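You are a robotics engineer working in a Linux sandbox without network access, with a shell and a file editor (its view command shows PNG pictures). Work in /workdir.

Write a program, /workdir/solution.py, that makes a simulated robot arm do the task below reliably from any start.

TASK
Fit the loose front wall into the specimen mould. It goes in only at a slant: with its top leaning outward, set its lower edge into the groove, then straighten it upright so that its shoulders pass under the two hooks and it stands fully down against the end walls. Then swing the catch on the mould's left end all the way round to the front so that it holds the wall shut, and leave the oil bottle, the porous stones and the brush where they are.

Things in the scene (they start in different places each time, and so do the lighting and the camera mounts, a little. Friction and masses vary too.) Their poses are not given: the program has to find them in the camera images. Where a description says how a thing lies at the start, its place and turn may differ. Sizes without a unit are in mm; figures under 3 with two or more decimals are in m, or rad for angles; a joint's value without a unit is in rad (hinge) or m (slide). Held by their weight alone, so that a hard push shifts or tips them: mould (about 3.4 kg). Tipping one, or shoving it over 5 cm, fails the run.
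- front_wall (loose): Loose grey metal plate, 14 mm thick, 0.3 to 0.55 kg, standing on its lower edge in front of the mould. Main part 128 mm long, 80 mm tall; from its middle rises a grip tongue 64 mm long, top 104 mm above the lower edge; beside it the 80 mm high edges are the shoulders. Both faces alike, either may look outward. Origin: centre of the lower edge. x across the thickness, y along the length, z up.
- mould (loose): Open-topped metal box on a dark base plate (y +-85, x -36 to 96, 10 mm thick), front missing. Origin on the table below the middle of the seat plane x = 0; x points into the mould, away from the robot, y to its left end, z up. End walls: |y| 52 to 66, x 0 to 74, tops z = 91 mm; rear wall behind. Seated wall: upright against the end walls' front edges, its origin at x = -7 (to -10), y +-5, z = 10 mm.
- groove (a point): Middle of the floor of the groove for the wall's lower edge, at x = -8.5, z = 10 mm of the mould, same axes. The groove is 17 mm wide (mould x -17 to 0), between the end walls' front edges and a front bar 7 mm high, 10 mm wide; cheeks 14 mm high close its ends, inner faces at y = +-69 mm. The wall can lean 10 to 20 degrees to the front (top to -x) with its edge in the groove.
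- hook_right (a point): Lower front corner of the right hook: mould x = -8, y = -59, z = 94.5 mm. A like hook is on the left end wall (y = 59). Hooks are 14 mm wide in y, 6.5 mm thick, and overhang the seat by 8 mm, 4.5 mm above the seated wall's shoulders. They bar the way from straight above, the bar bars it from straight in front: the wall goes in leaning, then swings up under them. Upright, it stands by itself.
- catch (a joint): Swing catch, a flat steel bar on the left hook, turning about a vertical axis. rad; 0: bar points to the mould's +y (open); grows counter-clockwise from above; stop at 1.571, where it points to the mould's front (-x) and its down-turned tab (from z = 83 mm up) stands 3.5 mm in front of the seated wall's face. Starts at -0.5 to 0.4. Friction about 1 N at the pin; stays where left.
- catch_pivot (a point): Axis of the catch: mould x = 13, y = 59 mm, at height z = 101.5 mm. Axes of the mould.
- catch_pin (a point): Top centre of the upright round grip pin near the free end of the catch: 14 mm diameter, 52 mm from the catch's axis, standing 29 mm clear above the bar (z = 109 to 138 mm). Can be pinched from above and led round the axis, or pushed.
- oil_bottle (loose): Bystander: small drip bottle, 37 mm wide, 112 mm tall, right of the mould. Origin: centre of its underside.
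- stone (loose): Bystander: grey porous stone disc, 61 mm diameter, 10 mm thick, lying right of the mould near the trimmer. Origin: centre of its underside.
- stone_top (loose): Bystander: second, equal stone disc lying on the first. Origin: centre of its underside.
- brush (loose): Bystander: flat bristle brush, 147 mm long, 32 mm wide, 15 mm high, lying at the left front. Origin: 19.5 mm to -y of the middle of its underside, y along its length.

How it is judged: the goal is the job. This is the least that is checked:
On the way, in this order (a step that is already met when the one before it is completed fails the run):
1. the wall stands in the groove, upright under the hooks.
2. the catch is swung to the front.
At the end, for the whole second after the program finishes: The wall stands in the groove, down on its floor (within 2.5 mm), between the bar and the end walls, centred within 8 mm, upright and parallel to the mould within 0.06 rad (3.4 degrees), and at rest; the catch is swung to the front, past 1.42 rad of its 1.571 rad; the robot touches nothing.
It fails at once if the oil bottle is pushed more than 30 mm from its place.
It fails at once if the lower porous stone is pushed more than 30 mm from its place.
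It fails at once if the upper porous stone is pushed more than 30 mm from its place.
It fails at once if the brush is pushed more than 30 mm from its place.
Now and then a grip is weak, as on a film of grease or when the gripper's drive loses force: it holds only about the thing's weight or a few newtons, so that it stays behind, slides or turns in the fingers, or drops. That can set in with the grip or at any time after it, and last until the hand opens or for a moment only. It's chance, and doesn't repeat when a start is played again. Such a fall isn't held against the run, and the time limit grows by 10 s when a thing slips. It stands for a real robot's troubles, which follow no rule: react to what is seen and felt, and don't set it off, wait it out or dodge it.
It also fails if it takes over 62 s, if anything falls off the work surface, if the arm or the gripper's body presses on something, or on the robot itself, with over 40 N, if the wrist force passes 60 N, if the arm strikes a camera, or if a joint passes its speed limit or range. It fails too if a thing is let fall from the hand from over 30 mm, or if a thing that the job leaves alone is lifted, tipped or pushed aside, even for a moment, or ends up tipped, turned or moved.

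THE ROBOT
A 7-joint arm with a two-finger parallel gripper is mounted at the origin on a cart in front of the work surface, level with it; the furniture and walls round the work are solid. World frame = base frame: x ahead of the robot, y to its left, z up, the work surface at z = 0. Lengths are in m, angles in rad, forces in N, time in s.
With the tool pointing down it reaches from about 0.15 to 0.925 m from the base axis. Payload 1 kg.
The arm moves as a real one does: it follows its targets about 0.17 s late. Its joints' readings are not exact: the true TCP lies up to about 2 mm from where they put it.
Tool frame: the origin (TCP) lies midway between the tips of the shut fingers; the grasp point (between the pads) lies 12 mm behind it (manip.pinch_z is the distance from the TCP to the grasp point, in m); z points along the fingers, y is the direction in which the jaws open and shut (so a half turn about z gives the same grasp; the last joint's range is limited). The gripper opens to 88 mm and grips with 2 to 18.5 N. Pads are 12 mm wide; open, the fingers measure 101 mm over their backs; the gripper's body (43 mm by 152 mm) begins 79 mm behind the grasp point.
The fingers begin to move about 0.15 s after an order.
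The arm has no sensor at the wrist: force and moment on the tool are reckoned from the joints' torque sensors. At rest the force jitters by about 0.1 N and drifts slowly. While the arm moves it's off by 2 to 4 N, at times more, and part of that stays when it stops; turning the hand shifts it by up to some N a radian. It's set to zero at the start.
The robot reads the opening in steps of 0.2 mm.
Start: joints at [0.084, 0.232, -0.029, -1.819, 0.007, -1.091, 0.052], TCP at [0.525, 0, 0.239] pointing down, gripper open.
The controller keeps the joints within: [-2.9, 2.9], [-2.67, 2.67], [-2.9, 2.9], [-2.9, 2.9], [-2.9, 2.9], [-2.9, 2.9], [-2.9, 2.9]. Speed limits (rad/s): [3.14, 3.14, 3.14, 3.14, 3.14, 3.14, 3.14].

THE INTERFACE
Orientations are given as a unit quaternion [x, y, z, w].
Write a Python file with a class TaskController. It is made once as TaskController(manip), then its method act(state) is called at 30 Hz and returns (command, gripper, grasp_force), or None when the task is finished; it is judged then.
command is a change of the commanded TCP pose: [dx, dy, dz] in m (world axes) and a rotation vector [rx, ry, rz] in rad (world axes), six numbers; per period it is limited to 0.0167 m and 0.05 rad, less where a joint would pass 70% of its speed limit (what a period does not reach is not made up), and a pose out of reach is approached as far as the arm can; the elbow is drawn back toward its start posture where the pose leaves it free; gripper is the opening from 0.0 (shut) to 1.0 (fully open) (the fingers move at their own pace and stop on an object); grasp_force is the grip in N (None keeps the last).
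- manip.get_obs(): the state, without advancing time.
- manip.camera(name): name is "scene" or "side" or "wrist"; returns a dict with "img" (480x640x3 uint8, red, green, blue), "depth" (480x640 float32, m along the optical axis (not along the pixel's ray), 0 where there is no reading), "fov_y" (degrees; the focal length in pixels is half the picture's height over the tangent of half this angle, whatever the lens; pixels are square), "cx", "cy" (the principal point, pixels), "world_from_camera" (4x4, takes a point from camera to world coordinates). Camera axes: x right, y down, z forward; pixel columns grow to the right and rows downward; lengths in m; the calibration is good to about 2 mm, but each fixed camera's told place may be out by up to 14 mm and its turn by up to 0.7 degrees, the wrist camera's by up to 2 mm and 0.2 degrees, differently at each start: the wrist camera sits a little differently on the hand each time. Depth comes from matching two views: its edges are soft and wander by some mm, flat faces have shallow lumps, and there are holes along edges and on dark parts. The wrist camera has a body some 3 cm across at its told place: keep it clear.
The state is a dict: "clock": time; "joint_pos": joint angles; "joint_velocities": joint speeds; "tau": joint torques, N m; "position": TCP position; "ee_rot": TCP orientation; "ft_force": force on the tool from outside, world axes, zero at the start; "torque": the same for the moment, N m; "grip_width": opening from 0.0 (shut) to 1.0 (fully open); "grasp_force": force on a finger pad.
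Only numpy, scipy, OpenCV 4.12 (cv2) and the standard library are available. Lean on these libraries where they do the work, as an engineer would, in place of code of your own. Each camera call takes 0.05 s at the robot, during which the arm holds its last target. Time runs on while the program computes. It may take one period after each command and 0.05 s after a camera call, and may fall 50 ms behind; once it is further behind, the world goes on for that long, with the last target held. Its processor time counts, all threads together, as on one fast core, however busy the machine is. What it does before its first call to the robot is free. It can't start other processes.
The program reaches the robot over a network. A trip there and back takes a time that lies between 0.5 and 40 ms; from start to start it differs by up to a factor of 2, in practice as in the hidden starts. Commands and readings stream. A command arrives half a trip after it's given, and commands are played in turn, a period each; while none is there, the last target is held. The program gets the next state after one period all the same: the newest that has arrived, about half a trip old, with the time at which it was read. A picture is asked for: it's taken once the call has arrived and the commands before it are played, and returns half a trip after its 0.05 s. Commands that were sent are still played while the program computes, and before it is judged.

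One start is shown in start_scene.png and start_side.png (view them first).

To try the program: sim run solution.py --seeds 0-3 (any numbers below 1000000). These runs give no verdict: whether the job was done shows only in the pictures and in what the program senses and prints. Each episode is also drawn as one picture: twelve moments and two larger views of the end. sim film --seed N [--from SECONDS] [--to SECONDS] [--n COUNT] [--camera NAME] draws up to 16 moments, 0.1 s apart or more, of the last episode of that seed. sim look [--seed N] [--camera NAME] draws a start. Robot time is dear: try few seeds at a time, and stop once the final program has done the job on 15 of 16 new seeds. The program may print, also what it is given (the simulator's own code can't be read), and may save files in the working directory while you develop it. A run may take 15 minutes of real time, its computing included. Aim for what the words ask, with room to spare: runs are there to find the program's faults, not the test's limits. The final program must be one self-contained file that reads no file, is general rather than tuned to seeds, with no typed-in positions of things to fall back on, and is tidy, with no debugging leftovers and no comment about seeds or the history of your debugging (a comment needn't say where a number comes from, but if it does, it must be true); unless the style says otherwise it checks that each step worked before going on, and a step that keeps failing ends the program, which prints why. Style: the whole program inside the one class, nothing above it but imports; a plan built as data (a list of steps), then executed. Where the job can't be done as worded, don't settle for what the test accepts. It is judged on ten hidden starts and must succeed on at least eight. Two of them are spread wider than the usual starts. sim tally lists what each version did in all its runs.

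View /workdir/start_scene.png

View /workdir/start_side.png

```bash
cd /workdir; ls -la; sim --help; sim run --help; sim look --help; sim film --help; nproc; python3 -c "import numpy, scipy, cv2; print(numpy.__version__, scipy.__version__, cv2.__version__)"; python3 -c "import matplotlib"
```

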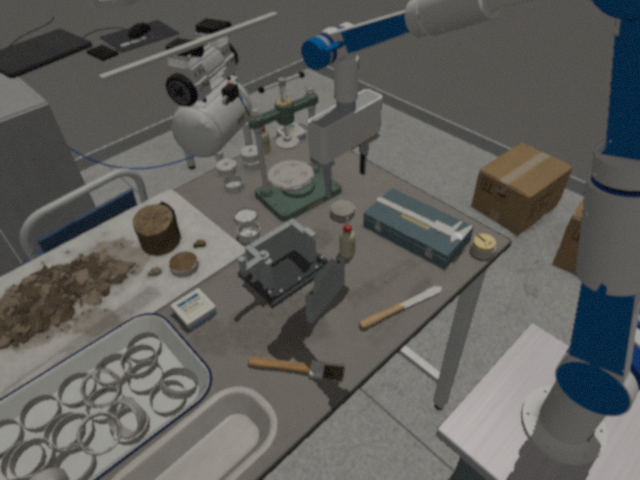

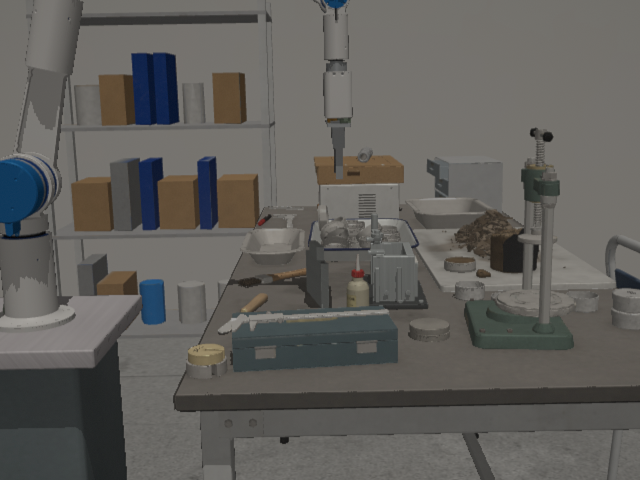

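```text
total 780
drwxr-xr-x  3 agent agent   4096 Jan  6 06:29 .
drwxr-xr-x 23 root  root    4096 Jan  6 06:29 ..
drwxr-xr-x  2 agent agent   4096 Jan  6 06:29 pics
-rw-r--r--  1 agent agent 478384 Jan  1  1970 start_scene.png
-rw-r--r--  1 agent agent 304185 Jan  1  1970 start_side.png
usage: sim [-h] {run,look,film,tally} ...

positional arguments:
  {run,look,film,tally}

options:
  -h, --help            show this help message and exit
usage: sim run [-h] [--seeds SEEDS] [--film] program

positional arguments:
  program

options:
  -h, --help     show this help message and exit
  --seeds SEEDS
  --film
usage: sim look [-h] [--seed SEED] [--camera CAMERA]

options:
  -h, --help       show this help message and exit
  --seed SEED
  --camera CAMERA
usage: sim film [-h] [--seed SEED] [--from START] [--to STOP] [--n N]
                [--camera CAMERA]

options:
  -h, --help       show this help message and exit
  --seed SEED
  --from START
  --to STOP
  --n N
  --camera CAMERA
4
2.3.5 1.16.1 4.12.0
Traceback (most recent call last):
  File "<string>", line 1, in <module>
    import matplotlib
ModuleNotFoundError: No module named 'matplotlib'
```

```bash
cd /workdir; for s in 0 1 2; do sim look --seed $s --camera wrist; done; sim look --seed 1; ls pics
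```

```text
picture: /workdir/pics/look_1.png
picture: /workdir/pics/look_2.png
picture: /workdir/pics/look_3.png
picture: /workdir/pics/look_4.png
look_1.png
look_2.png
look_3.png
look_4.png
```

View /workdir/pics/look_1.png

View /workdir/pics/look_2.png

View /workdir/pics/look_3.png

View /workdir/pics/look_4.png

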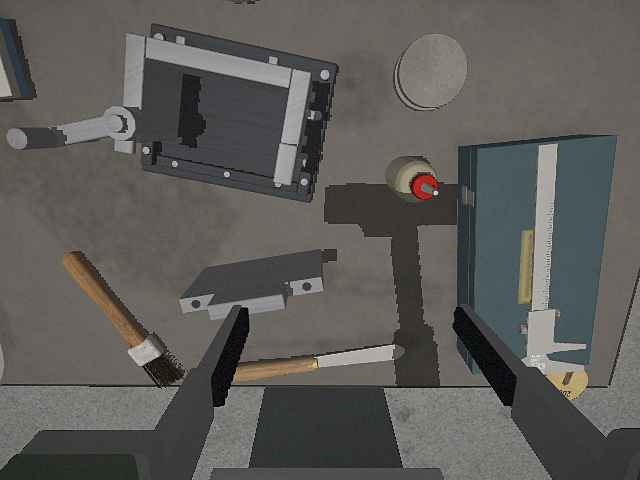

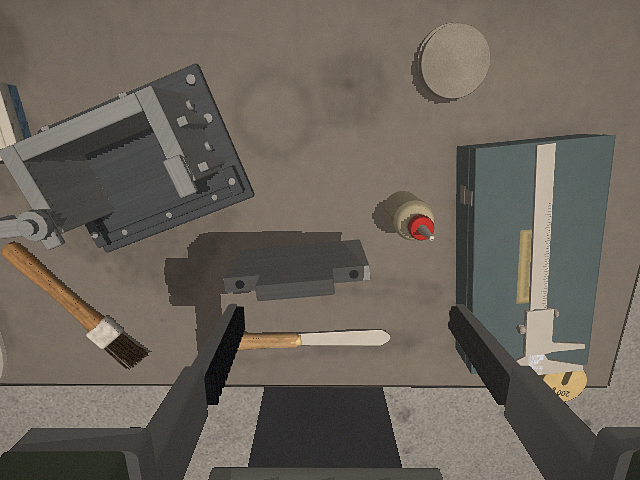

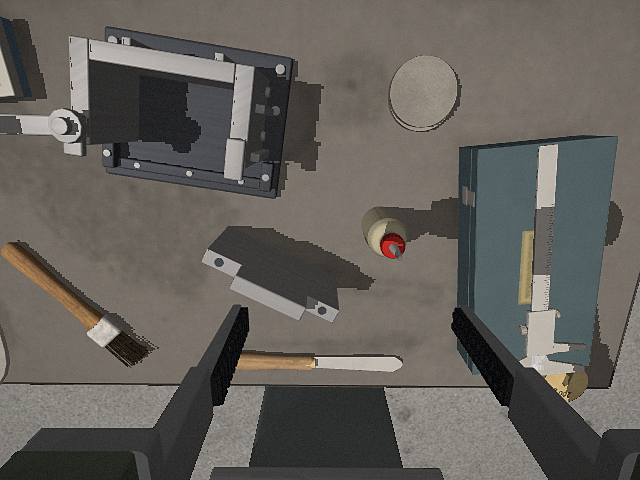

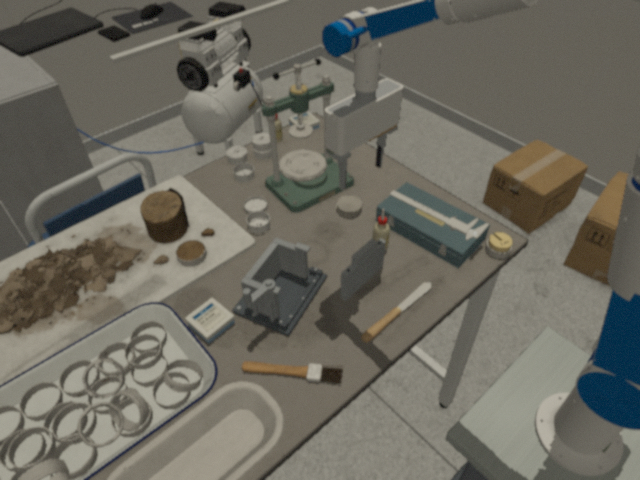

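```bash
cd /workdir; mkdir -p data; cat > probe.py <<'E'
import numpy as np, pickle, time, os
class TaskController:
    def __init__(s, manip):
        s.m=manip; s.g=s.run()
    def act(s, st):
        s.st=st
        return next(s.g, None)
    def run(s):
        print([a for a in dir(s.m) if not a.startswith('_')], s.m.pinch_z)
        print(s.st)
        d={'st':s.st}
        for c in ['wrist','scene','side']:
            d[c]=s.m.camera(c)
        d['wrist2']=s.m.camera('wrist')
        for i in range(20):
            yield [0,0.003,0.003,0,0,0],1.0,None
        for i in range(15):
            yield [0,0,0,0,0,0],1.0,None
            print(s.st['clock'], s.st['position'], s.st['ft_force'])
        d['st3']=s.st
        d['wrist3']=s.m.camera('wrist')
        pickle.dump(d,open('/workdir/data/p_%d.pkl'%int(time.time()*1000),'wb'))
E
sim run probe.py --seeds 0-2; ls data
```

```text
seed 0: ran (2.84 s)
  peaks (forces smoothed over 0.04 s; joint_speed as a share of its limit): {'wrist_N': 0.41, 'joint_speed': 0.06}
  printed:
    ['MotionError', 'camera', 'get_obs', 'pinch_z'] 0.0115
    {'clock': 0.0, 'joint_pos': array([ 0.08349823,  0.23150659, -0.0286291 , -1.82031562,  0.00759194,
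           -1.09103366,  0.05210297]), 'joint_velocities': array([-0.00177769, -0.00079803, -0.00120839,  0.00021451,  0.00073842,
            0.00305244,  0.0002847 ]), 'tau': array([-1.21188800e-02, -1.32240388e+01, -3.59651607e-01,  5.83558179e+00,
           -2.22221603e-01,  2.81120220e-02,  1.11288296e-02]), 'position': array([5.24485452e-01, 6.36066765e-05, 2.38123217e-01]), 'ee_rot': array([ 9.99999828e-01,  8.77983793e-06, -5.83678689e-04, -5.10798165e-05]), 'ft_force': array([0., 0., 0.]), 'torque': array([-0.00247151, -0.00159866, -0.00371754]), 'grasp_force': 0.0, 'grip_width': 0.9991375397185656}
    0.9917 [0.52510665 0.04682982 0.28527821] [ 0.73961372  0.19987788 -1.04840445]
    1.025 [0.52511107 0.04982759 0.28826295] [ 0.73003606  0.12966418 -0.76777889]
    1.0583 [0.52521381 0.05277436 0.29116212] [-0.03994251  0.19718514 -0.5506763 ]
    1.0917 [0.5253998  0.05531823 0.29366161] [-0.23598047 -0.14568823 -0.46149246]
    1.125 [0.52551679 0.05721805 0.2955324 ] [-0.07266893  0.14716756 -0.763911  ]
    1.1583 [0.52550407 0.05844929 0.29676157] [-0.10622368 -0.14241982 -0.70604593]
    1.1917 [0.52539075 0.0591542  0.29746763] [-0.01728293  0.19395955 -0.7283314 ]
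    1.225 [0.52523327 0.05955124 0.29781834] [ 0.34327524 -0.20593492 -0.80437305]
    1.2583 [0.52508254 0.05985633 0.29796136] [ 0.36835698 -0.28700509 -0.63347094]
    1.2917 [0.52496248 0.06007341 0.29803758] [ 0.17605814 -0.45235594 -0.438686  ]
    1.325 [0.52488661 0.06025274 0.29809244] [ 0.11828566 -0.34217771 -0.41302017]
    1.3583 [0.52485332 0.06041407 0.29815526] [ 0.06878575 -0.40230915 -0.37124363]
    1.3917 [0.52485171 0.06056983 0.29821577] [ 0.08120252 -0.2320587  -0.66867307]
    1.425 [0.52486297 0.06072015 0.29827848] [ 0.17659904 -0.03052564 -0.58668428]
    1.4583 [0.52488751 0.0608711  0.29833632] [ 0.2964319  -0.11723059 -0.59359809]
seed 1: ran (2.88 s)
  peaks (forces smoothed over 0.04 s; joint_speed as a share of its limit): {'wrist_N': 0.41, 'joint_speed': 0.06}
  printed:
    ['MotionError', 'camera', 'get_obs', 'pinch_z'] 0.0115
    {'clock': 0.0, 'joint_pos': array([ 0.08350023,  0.23150843, -0.02863189, -1.82031762,  0.0075925 ,
           -1.09102835,  0.05209901]), 'joint_velocities': array([-0.00151437, -0.00012928,  0.0022272 ,  0.00177233,  0.00096446,
            0.00168558,  0.0008006 ]), 'tau': array([-1.04997590e-02, -1.32119910e+01, -3.53859791e-01,  5.84992334e+00,
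           -2.11489577e-01,  3.27392205e-02,  1.09401935e-02]), 'position': array([5.24485800e-01, 6.33845811e-05, 2.38121495e-01]), 'ee_rot': array([ 9.99999829e-01,  1.02665104e-05, -5.82927981e-04, -5.10182929e-05]), 'ft_force': array([0., 0., 0.]), 'torque': array([ 0.0036685 , -0.00839337,  0.00248326]), 'grasp_force': 0.0, 'grip_width': 0.9991375397185656}
    1.0167 [0.52510597 0.04607676 0.28453277] [-0.04313839 -0.00700302  0.13253198]
    1.05 [0.52510892 0.04907723 0.28751632] [ 0.25076384 -0.50512638  0.0975488 ]
    1.0833 [0.52517268 0.05205701 0.29046226] [ 0.3994722  -0.09532541  0.18343394]
    1.1167 [0.52535469 0.05473865 0.29308968] [ 0.79933334  0.32585067 -0.39020871]
    1.15 [0.52549682 0.05680408 0.2951253 ] [ 0.80644835  0.58218848 -0.33387967]
    1.1833 [0.5255193  0.05819972 0.29650913] [0.78174379 0.87730849 0.19438017]
    1.2167 [0.52542438 0.05902118 0.2973328 ] [0.69546035 0.61036427 0.57446762]
    1.25 [0.5252725  0.05945992 0.29775636] [0.69987089 0.51163048 0.41677437]
    1.2833 [0.52511888 0.05978962 0.29793987] [0.6769479  0.58499488 0.35375875]
    1.3167 [0.52499086 0.0600243  0.29801941] [0.59643884 0.58201838 0.61191141]
    1.35 [0.5249017  0.06021153 0.29808004] [0.63631333 0.31127816 0.59468994]
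    1.3833 [0.52485722 0.06037568 0.29813675] [0.62131018 0.42117449 0.78107855]
    1.4167 [0.52485118 0.06052957 0.29820201] [0.60218019 0.30386151 0.72241815]
    1.45 [0.52485967 0.0606822  0.29826255] [0.57265201 0.30278329 0.66676016]
    1.4833 [0.52488069 0.06083714 0.29832222] [0.57674342 0.20352648 0.87976138]
seed 2: ran (2.86 s)
  peaks (forces smoothed over 0.04 s; joint_speed as a share of its limit): {'wrist_N': 0.41, 'joint_speed': 0.06}
  printed:
    ['MotionError', 'camera', 'get_obs', 'pinch_z'] 0.0115
    {'clock': 0.0, 'joint_pos': array([ 0.08350293,  0.2315085 , -0.0286306 , -1.82031581,  0.00759032,
           -1.09102674,  0.05210034]), 'joint_velocities': array([ 0.00114558,  0.0005892 ,  0.0013621 , -0.00109829,  0.00074217,
            0.00076676,  0.00024397]), 'tau': array([-1.23362269e-02, -1.32230496e+01, -3.71866178e-01,  5.83545037e+00,
           -2.18920980e-01,  2.89296889e-02, -1.90276878e-03]), 'position': array([5.24487309e-01, 6.49909290e-05, 2.38122229e-01]), 'ee_rot': array([ 9.99999830e-01,  1.20871067e-05, -5.81216426e-04, -5.02868299e-05]), 'ft_force': array([0., 0., 0.]), 'torque': array([ 0.0009239 ,  0.00482005, -0.00262518]), 'grasp_force': 0.0, 'grip_width': 0.9991375397185656}
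    1.0 [0.52510909 0.04683083 0.28528205] [ 0.02651269 -0.91019395 -0.12695314]
    1.0333 [0.52511061 0.04982793 0.28826141] [ 0.419757   -1.30846822  0.58733556]
    1.0667 [0.52521327 0.05277445 0.29116388] [-0.0682852  -1.16922626  0.81461207]
    1.1 [0.52539736 0.05532055 0.29365785] [-0.41721878 -1.13831764  0.54742417]
    1.1333 [0.52551671 0.05721827 0.29553325] [-0.26363376 -1.9927923   0.97073978]
    1.1667 [0.52550383 0.05845078 0.29676198] [-0.31063162 -1.56084476  0.85538079]
    1.2 [0.52538953 0.05915318 0.29746723] [-0.36072277 -1.21009529  0.80672951]
    1.2333 [0.52523311 0.05955088 0.29782019] [-0.40009962 -0.93789929  1.04018688]
    1.2667 [0.52508502 0.0598547  0.29796388] [-0.01376027 -0.73862667  0.74953502]
    1.3 [0.52496237 0.06007395 0.29803667] [-0.08810006 -0.84214829  0.76625108]
    1.3333 [0.5248889  0.06025267 0.29809502] [-0.08284632 -0.86159101  0.71793318]
    1.3667 [0.52485476 0.06041363 0.29815539] [ 0.03807136 -0.87062126  0.73960392]
    1.4 [0.52485153 0.06056919 0.29821577] [ 0.16791997 -0.71398022  0.70550793]
    1.4333 [0.52486488 0.06072144 0.29828009] [ 0.34260287 -0.95123051  0.56304662]
    1.4667 [0.524887   0.06087071 0.29833704] [ 0.37519238 -0.90428542  0.5835101 ]
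seed 0 drawn, picture: /workdir/pics/film_3_0.png
seed 1 drawn, picture: /workdir/pics/film_3_1.png
seed 2 drawn, picture: /workdir/pics/film_3_2.png
3 run
p_1799217005833.pkl
p_1799217006037.pkl
p_1799217007276.pkl
```

```bash
cd /workdir; cat > viz.py <<'E'
import numpy as np, cv2, pickle, glob
from scipy.spatial.transform import Rotation as R
np.set_printoptions(precision=4,suppress=True,linewidth=150)
def cloud(c):
    d=c['depth']; f=240/np.tan(np.radians(c['fov_y'])/2)
    v,u=np.mgrid[:480,:640]
    P=np.stack([(u-c['cx'])/f*d,(v-c['cy'])/f*d,d],-1)
    T=c['world_from_camera']
    return P@T[:3,:3].T+T[:3,3], d>0
def hmap(c,lo=-0.01,hi=0.145):
    P,ok=cloud(c)
    im=cv2.applyColorMap((np.clip((P[...,2]-lo)/(hi-lo),0,1)*255).astype(np.uint8),cv2.COLORMAP_TURBO)
    im[~ok]=0
    return im
if __name__=='__main__':
  rows=[]
  for f in sorted(glob.glob('data/p_*.pkl')):
    d=pickle.load(open(f,'rb'))
    for k,s in (('wrist','st'),('wrist3','st3')):
        c=d[k];st=d[s]
        T=np.eye(4);T[:3,:3]=R.from_quat(st['ee_rot']).as_matrix();T[:3,3]=st['position']
        print(c['fov_y'],c['cx'],c['cy']);print(np.linalg.inv(T)@c['world_from_camera'])
    for k in ('scene','side'): print(k,d[k]['fov_y'],d[k]['world_from_camera'][:3,3])
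    rows.append(np.hstack([hmap(d['wrist']),hmap(d['wrist3']),d['wrist3']['img'][...,::-1]]))
  cv2.imwrite('v.png',np.vstack(rows))
E
python3 viz.py
```

View /workdir/v.png

View /workdir/pics/film_3_0.png

```text
64.98847375224223 319.5204932566705 240.48433843569924
[[ 0.0001 -0.9563 -0.2922  0.0765]
 [ 1.      0.0004 -0.0008 -0.0133]
 [ 0.0009 -0.2922  0.9563 -0.1476]
 [ 0.      0.      0.      1.    ]]
64.98847375224223 319.5204932566705 240.48433843569924
[[ 0.0002 -0.9564 -0.2922  0.0765]
 [ 1.      0.0004 -0.0008 -0.0133]
 [ 0.0009 -0.2922  0.9564 -0.1477]
 [ 0.      0.      0.      1.    ]]
scene 51.06751723926536 [0.0022 0.5185 0.8308]
side 34.97803734049116 [ 0.4964 -1.2507  0.3479]
64.98847375224223 319.5204932566705 240.48433843569924
[[ 0.0001 -0.9563 -0.2922  0.0765]
 [ 1.      0.0004 -0.0008 -0.0133]
 [ 0.0009 -0.2922  0.9563 -0.1476]
 [ 0.      0.      0.      1.    ]]
64.98847375224223 319.5204932566705 240.48433843569924
[[ 0.0002 -0.9564 -0.2922  0.0765]
 [ 1.      0.0005 -0.0008 -0.0134]
 [ 0.0009 -0.2922  0.9564 -0.1477]
 [ 0.      0.      0.      1.    ]]
scene 51.06751723926536 [0.0218 0.5392 0.8258]
side 34.97803734049116 [ 0.5142 -1.2465  0.372 ]
64.98847375224223 319.5204932566705 240.48433843569924
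[[ 0.0001 -0.9563 -0.2922  0.0765]
 [ 1.      0.0004 -0.0008 -0.0133]
 [ 0.0009 -0.2922  0.9563 -0.1476]
 [ 0.      0.      0.      1.    ]]
64.98847375224223 319.5204932566705 240.48433843569924
[[ 0.0002 -0.9564 -0.2922  0.0765]
 [ 1.      0.0004 -0.0008 -0.0133]
 [ 0.0009 -0.2922  0.9564 -0.1477]
 [ 0.      0.      0.      1.    ]]
scene 51.06751723926536 [-0.005   0.5247  0.8314]
side 34.97803734049116 [ 0.5215 -1.2467  0.3685]
```

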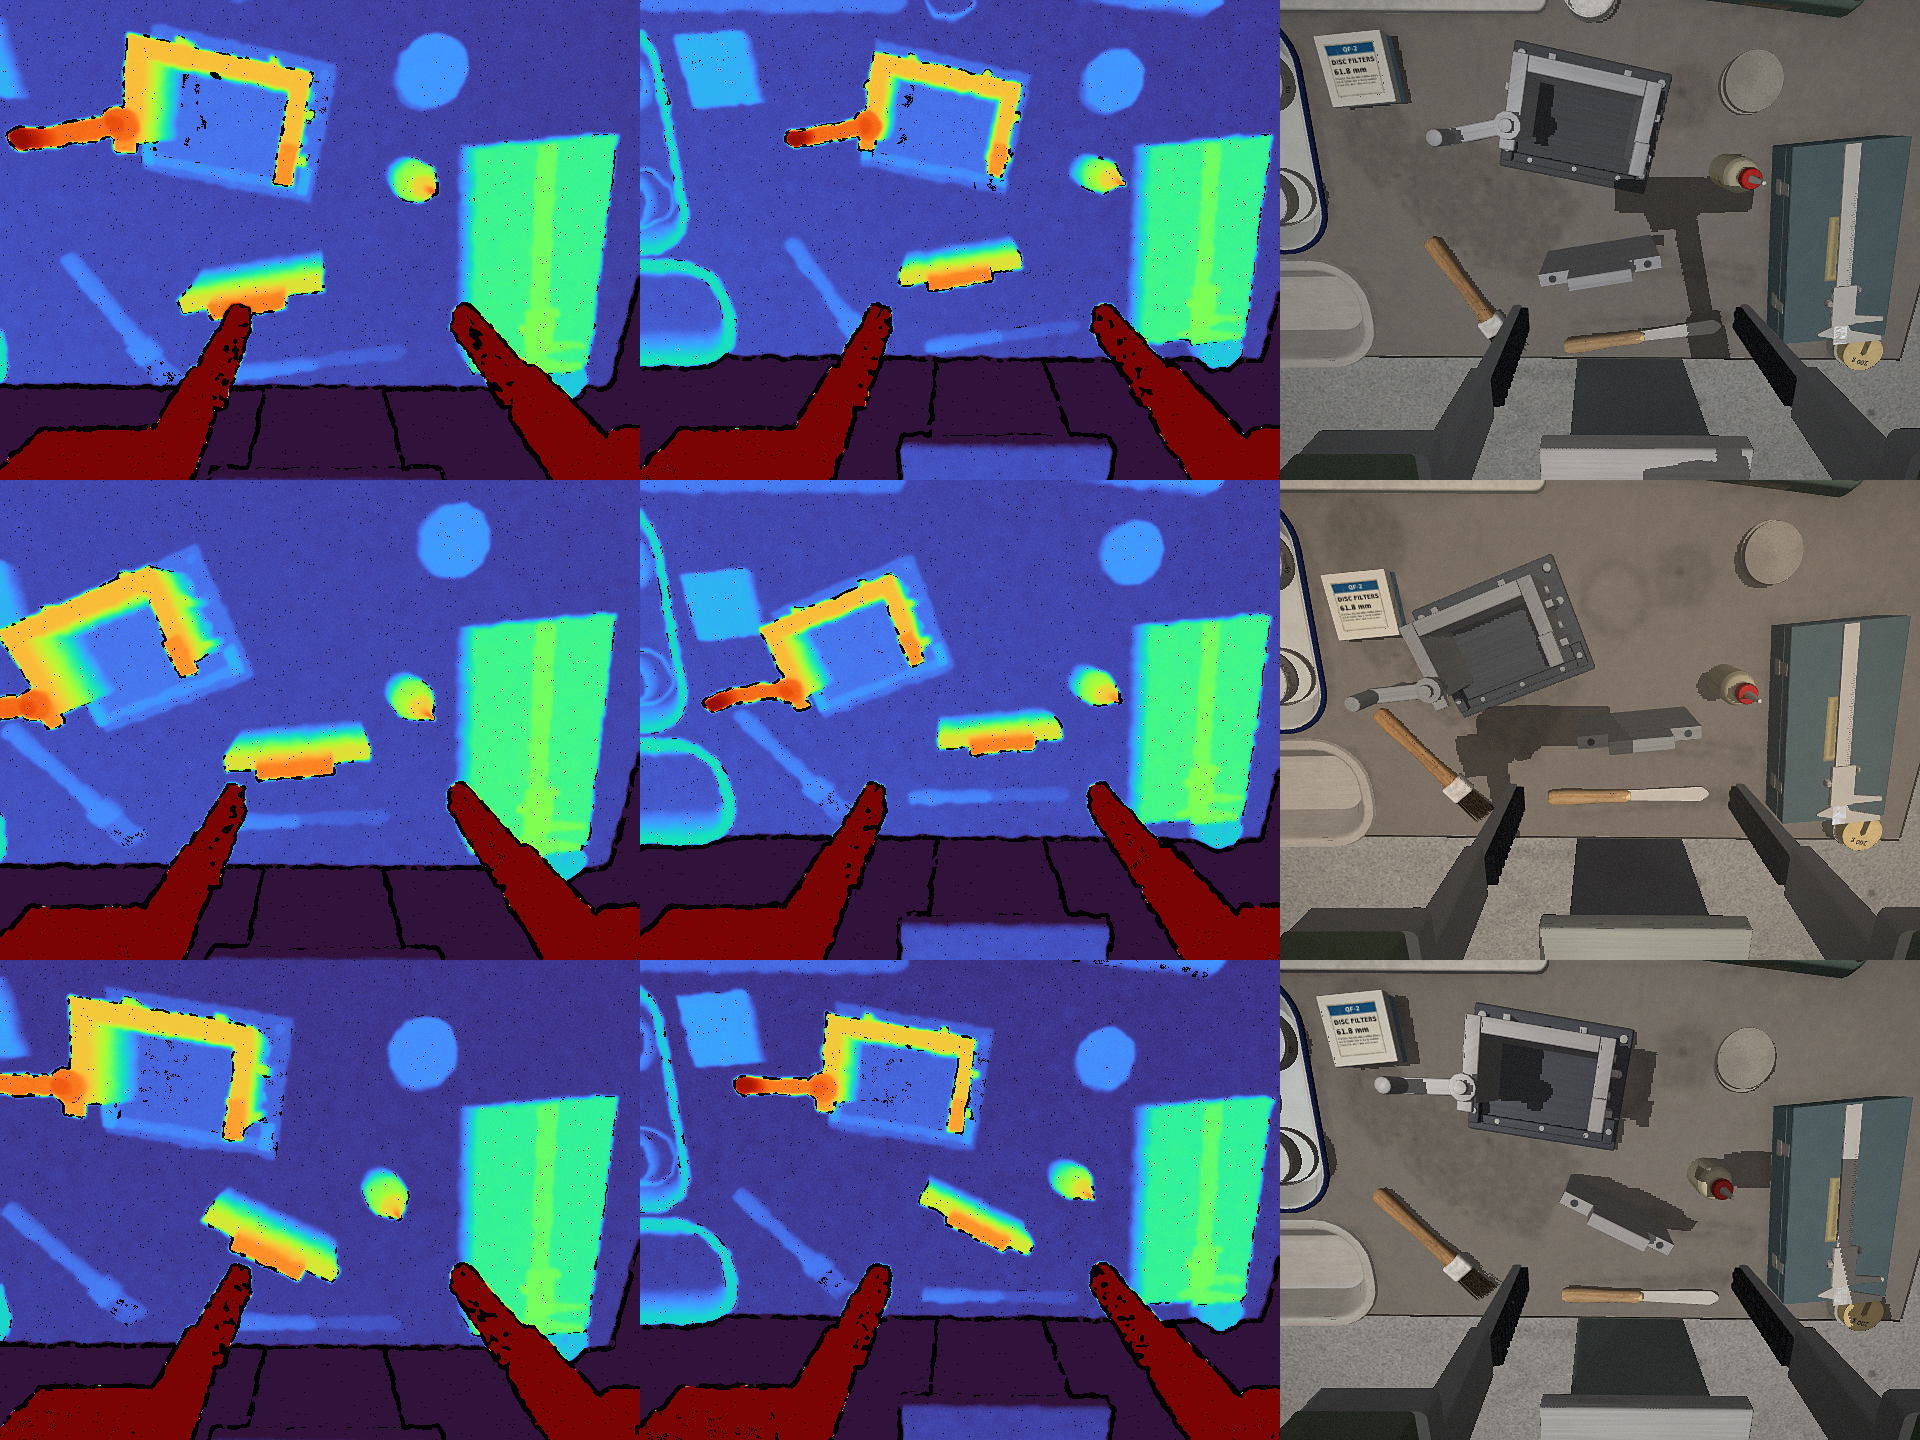

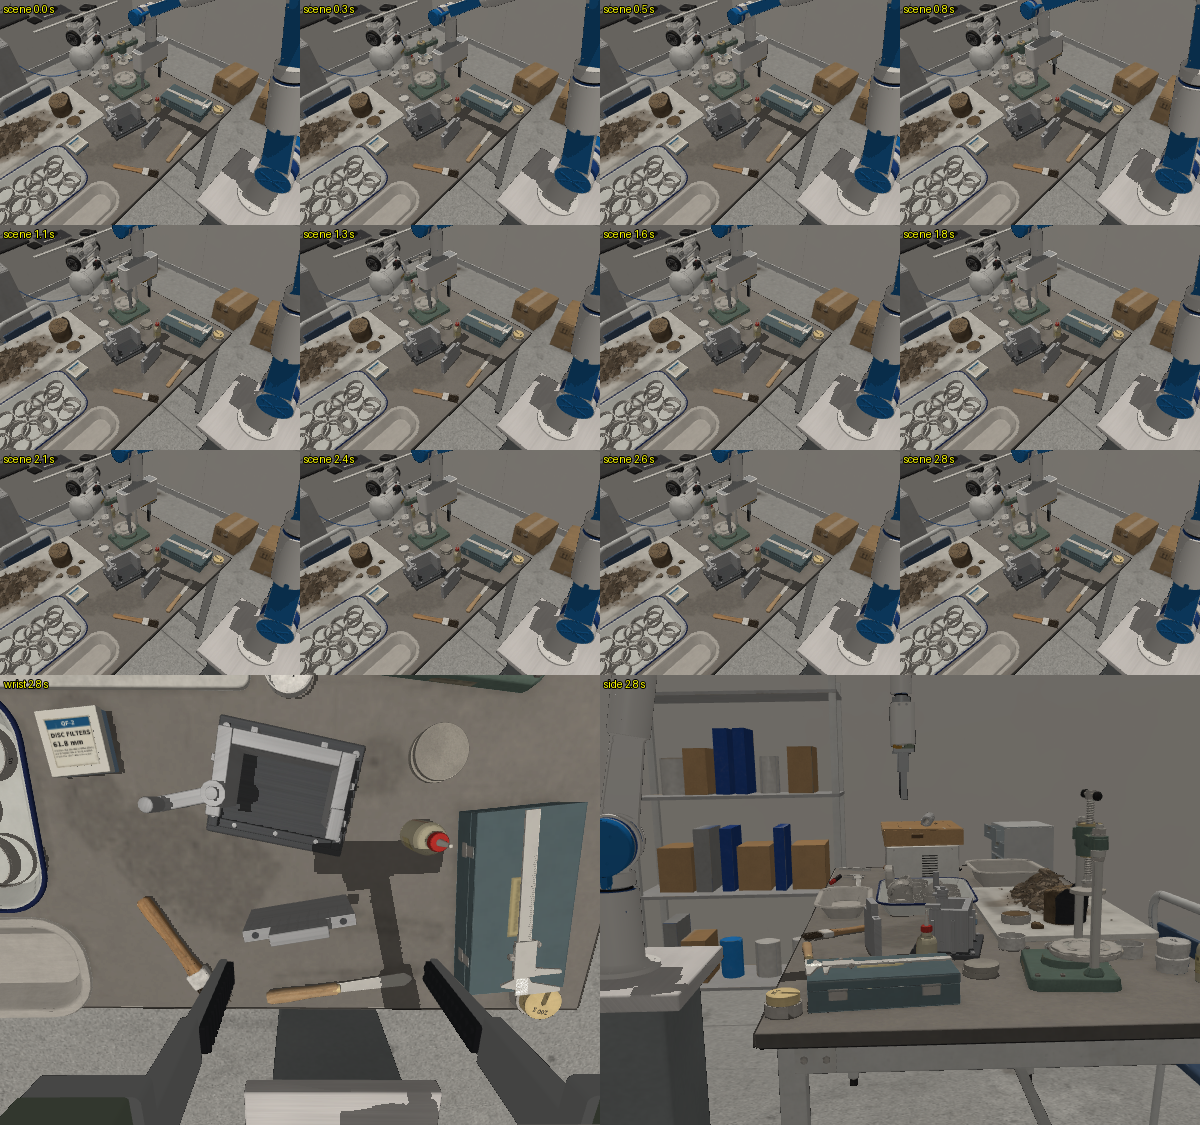

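```bash
cd /workdir; cat > v2.py <<'E'
from viz import *
fs=sorted(glob.glob('data/p_*.pkl'))
def scat(A,B,C,ar,br,cr,s=4000):
    W=int((ar[1]-ar[0])*s);H=int((br[1]-br[0])*s)
    im=np.zeros((H,W,3),np.uint8)
    for g in np.arange(np.ceil(ar[0]*100),ar[1]*100): im[:,min(W-1,int((g/100-ar[0])*s))]=60 if g else 160
    for g in np.arange(np.ceil(br[0]*100),br[1]*100): im[min(H-1,int((br[1]-g/100)*s))]=60 if g else 160
    o=np.argsort(C);A,B,C=A[o],B[o],C[o]
    u=((A-ar[0])*s).astype(int);v=((br[1]-B)*s).astype(int);k=(u>=0)&(u<W-1)&(v>=0)&(v<H-1)
    col=cv2.applyColorMap((np.clip((C[k]-cr[0])/(cr[1]-cr[0]),0,1)*255).astype(np.uint8)[:,None],cv2.COLORMAP_TURBO)[:,0]
    for a in (0,1):
        for b in (0,1): im[v[k]+a,u[k]+b]=col
    return im
if __name__=='__main__':
  for f in fs:
    d=pickle.load(open(f,'rb'))
    for k in ('wrist','wrist2','wrist3','scene','side'):
        P,ok=cloud(d[k]);P=P[ok];T=P[(abs(P[:,2])<0.006+0.02*(k[0]=='s'))&(P[:,0]>0.42)&(P[:,0]<.75)&(abs(P[:,1])<.25)]
        A=np.c_[T[:,0]-.55,T[:,1],np.ones(len(T))];c=np.linalg.lstsq(A,T[:,2],rcond=None)[0]
        print(k,c,np.std(T[:,2]-A@c))
    a,b=d['wrist']['depth'],d['wrist2']['depth'];k=(a>0)&(b>0)&(a<.45);print('rep',np.median(abs(a-b)[k]))
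  d=pickle.load(open(fs[0],'rb'))
  P,ok=cloud(d['wrist']);P=P[ok]
  st=d['st'];Q=(P-st['position'])@R.from_quat(st['ee_rot']).as_matrix()
  Q=Q[Q[:,2]<0.01]
  i1=scat(Q[:,1],-Q[:,2],Q[:,0],(-.1,.1),(-.01,.11),(-.02,.03))
  i2=scat(-P[:,1],P[:,0],P[:,2],(-.2,.05),(.44,.72),(0,.14))
  im=np.zeros((1120,1800,3),np.uint8);im[:i1.shape[0],:i1.shape[1]]=i1;im[:i2.shape[0],800:800+i2.shape[1]]=i2
  cv2.imwrite('v.png',im)
  cv2.imwrite('v2.png',cv2.resize(d['wrist']['img'][:340,:360,::-1],None,fx=3,fy=3,interpolation=cv2.INTER_CUBIC))
E
python3 v2.py; for s in 3 4 5 6 7 8 9 10 11 12 13 14; do sim look --seed $s --camera wrist; done >/dev/null; python3 -c "
import cv2,numpy as np
I=[cv2.resize(cv2.imread('pics/look_%d.png'%i),(480,360)) for i in range(5,17)]
cv2.imwrite('v3.png',np.vstack([np.hstack(I[i:i+4]) for i in (0,4,8)]))"
```

View /workdir/v.png

View /workdir/v2.png

View /workdir/v3.png

```text
wrist [-0.0058  0.0053  0.0013] 0.0009579851168735445
wrist2 [-0.0056  0.0052  0.0013] 0.0009517733000457781
wrist3 [-0.0054  0.005   0.0011] 0.0010979362497936648
scene [0.0138 0.003  0.0062] 0.006601979213327428
side [-0.0124  0.0048  0.0056] 0.009275053060465948
rep 0.0007930398
wrist [-0.0062  0.0032  0.0018] 0.000908843754782511
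wrist2 [-0.0065  0.0031  0.0018] 0.0009090791359625864
wrist3 [-0.0061  0.0028  0.0018] 0.00101401872217915
scene [ 0.0063  0.0107 -0.0037] 0.00803123218659959
side [-0.0285 -0.0046  0.0011] 0.008663527010436368
rep 0.0007889271
wrist [-0.0051  0.0012 -0.0013] 0.0011580028629231374
wrist2 [-0.0051  0.0012 -0.0012] 0.0011734254245959362
wrist3 [-0.0047  0.0011 -0.0015] 0.0013835447683897392
scene [ 0.0131  0.0109 -0.0072] 0.01009652756587002
side [-0.029   0.0135  0.0146] 0.0063385262317324645
rep 0.00079387426
```

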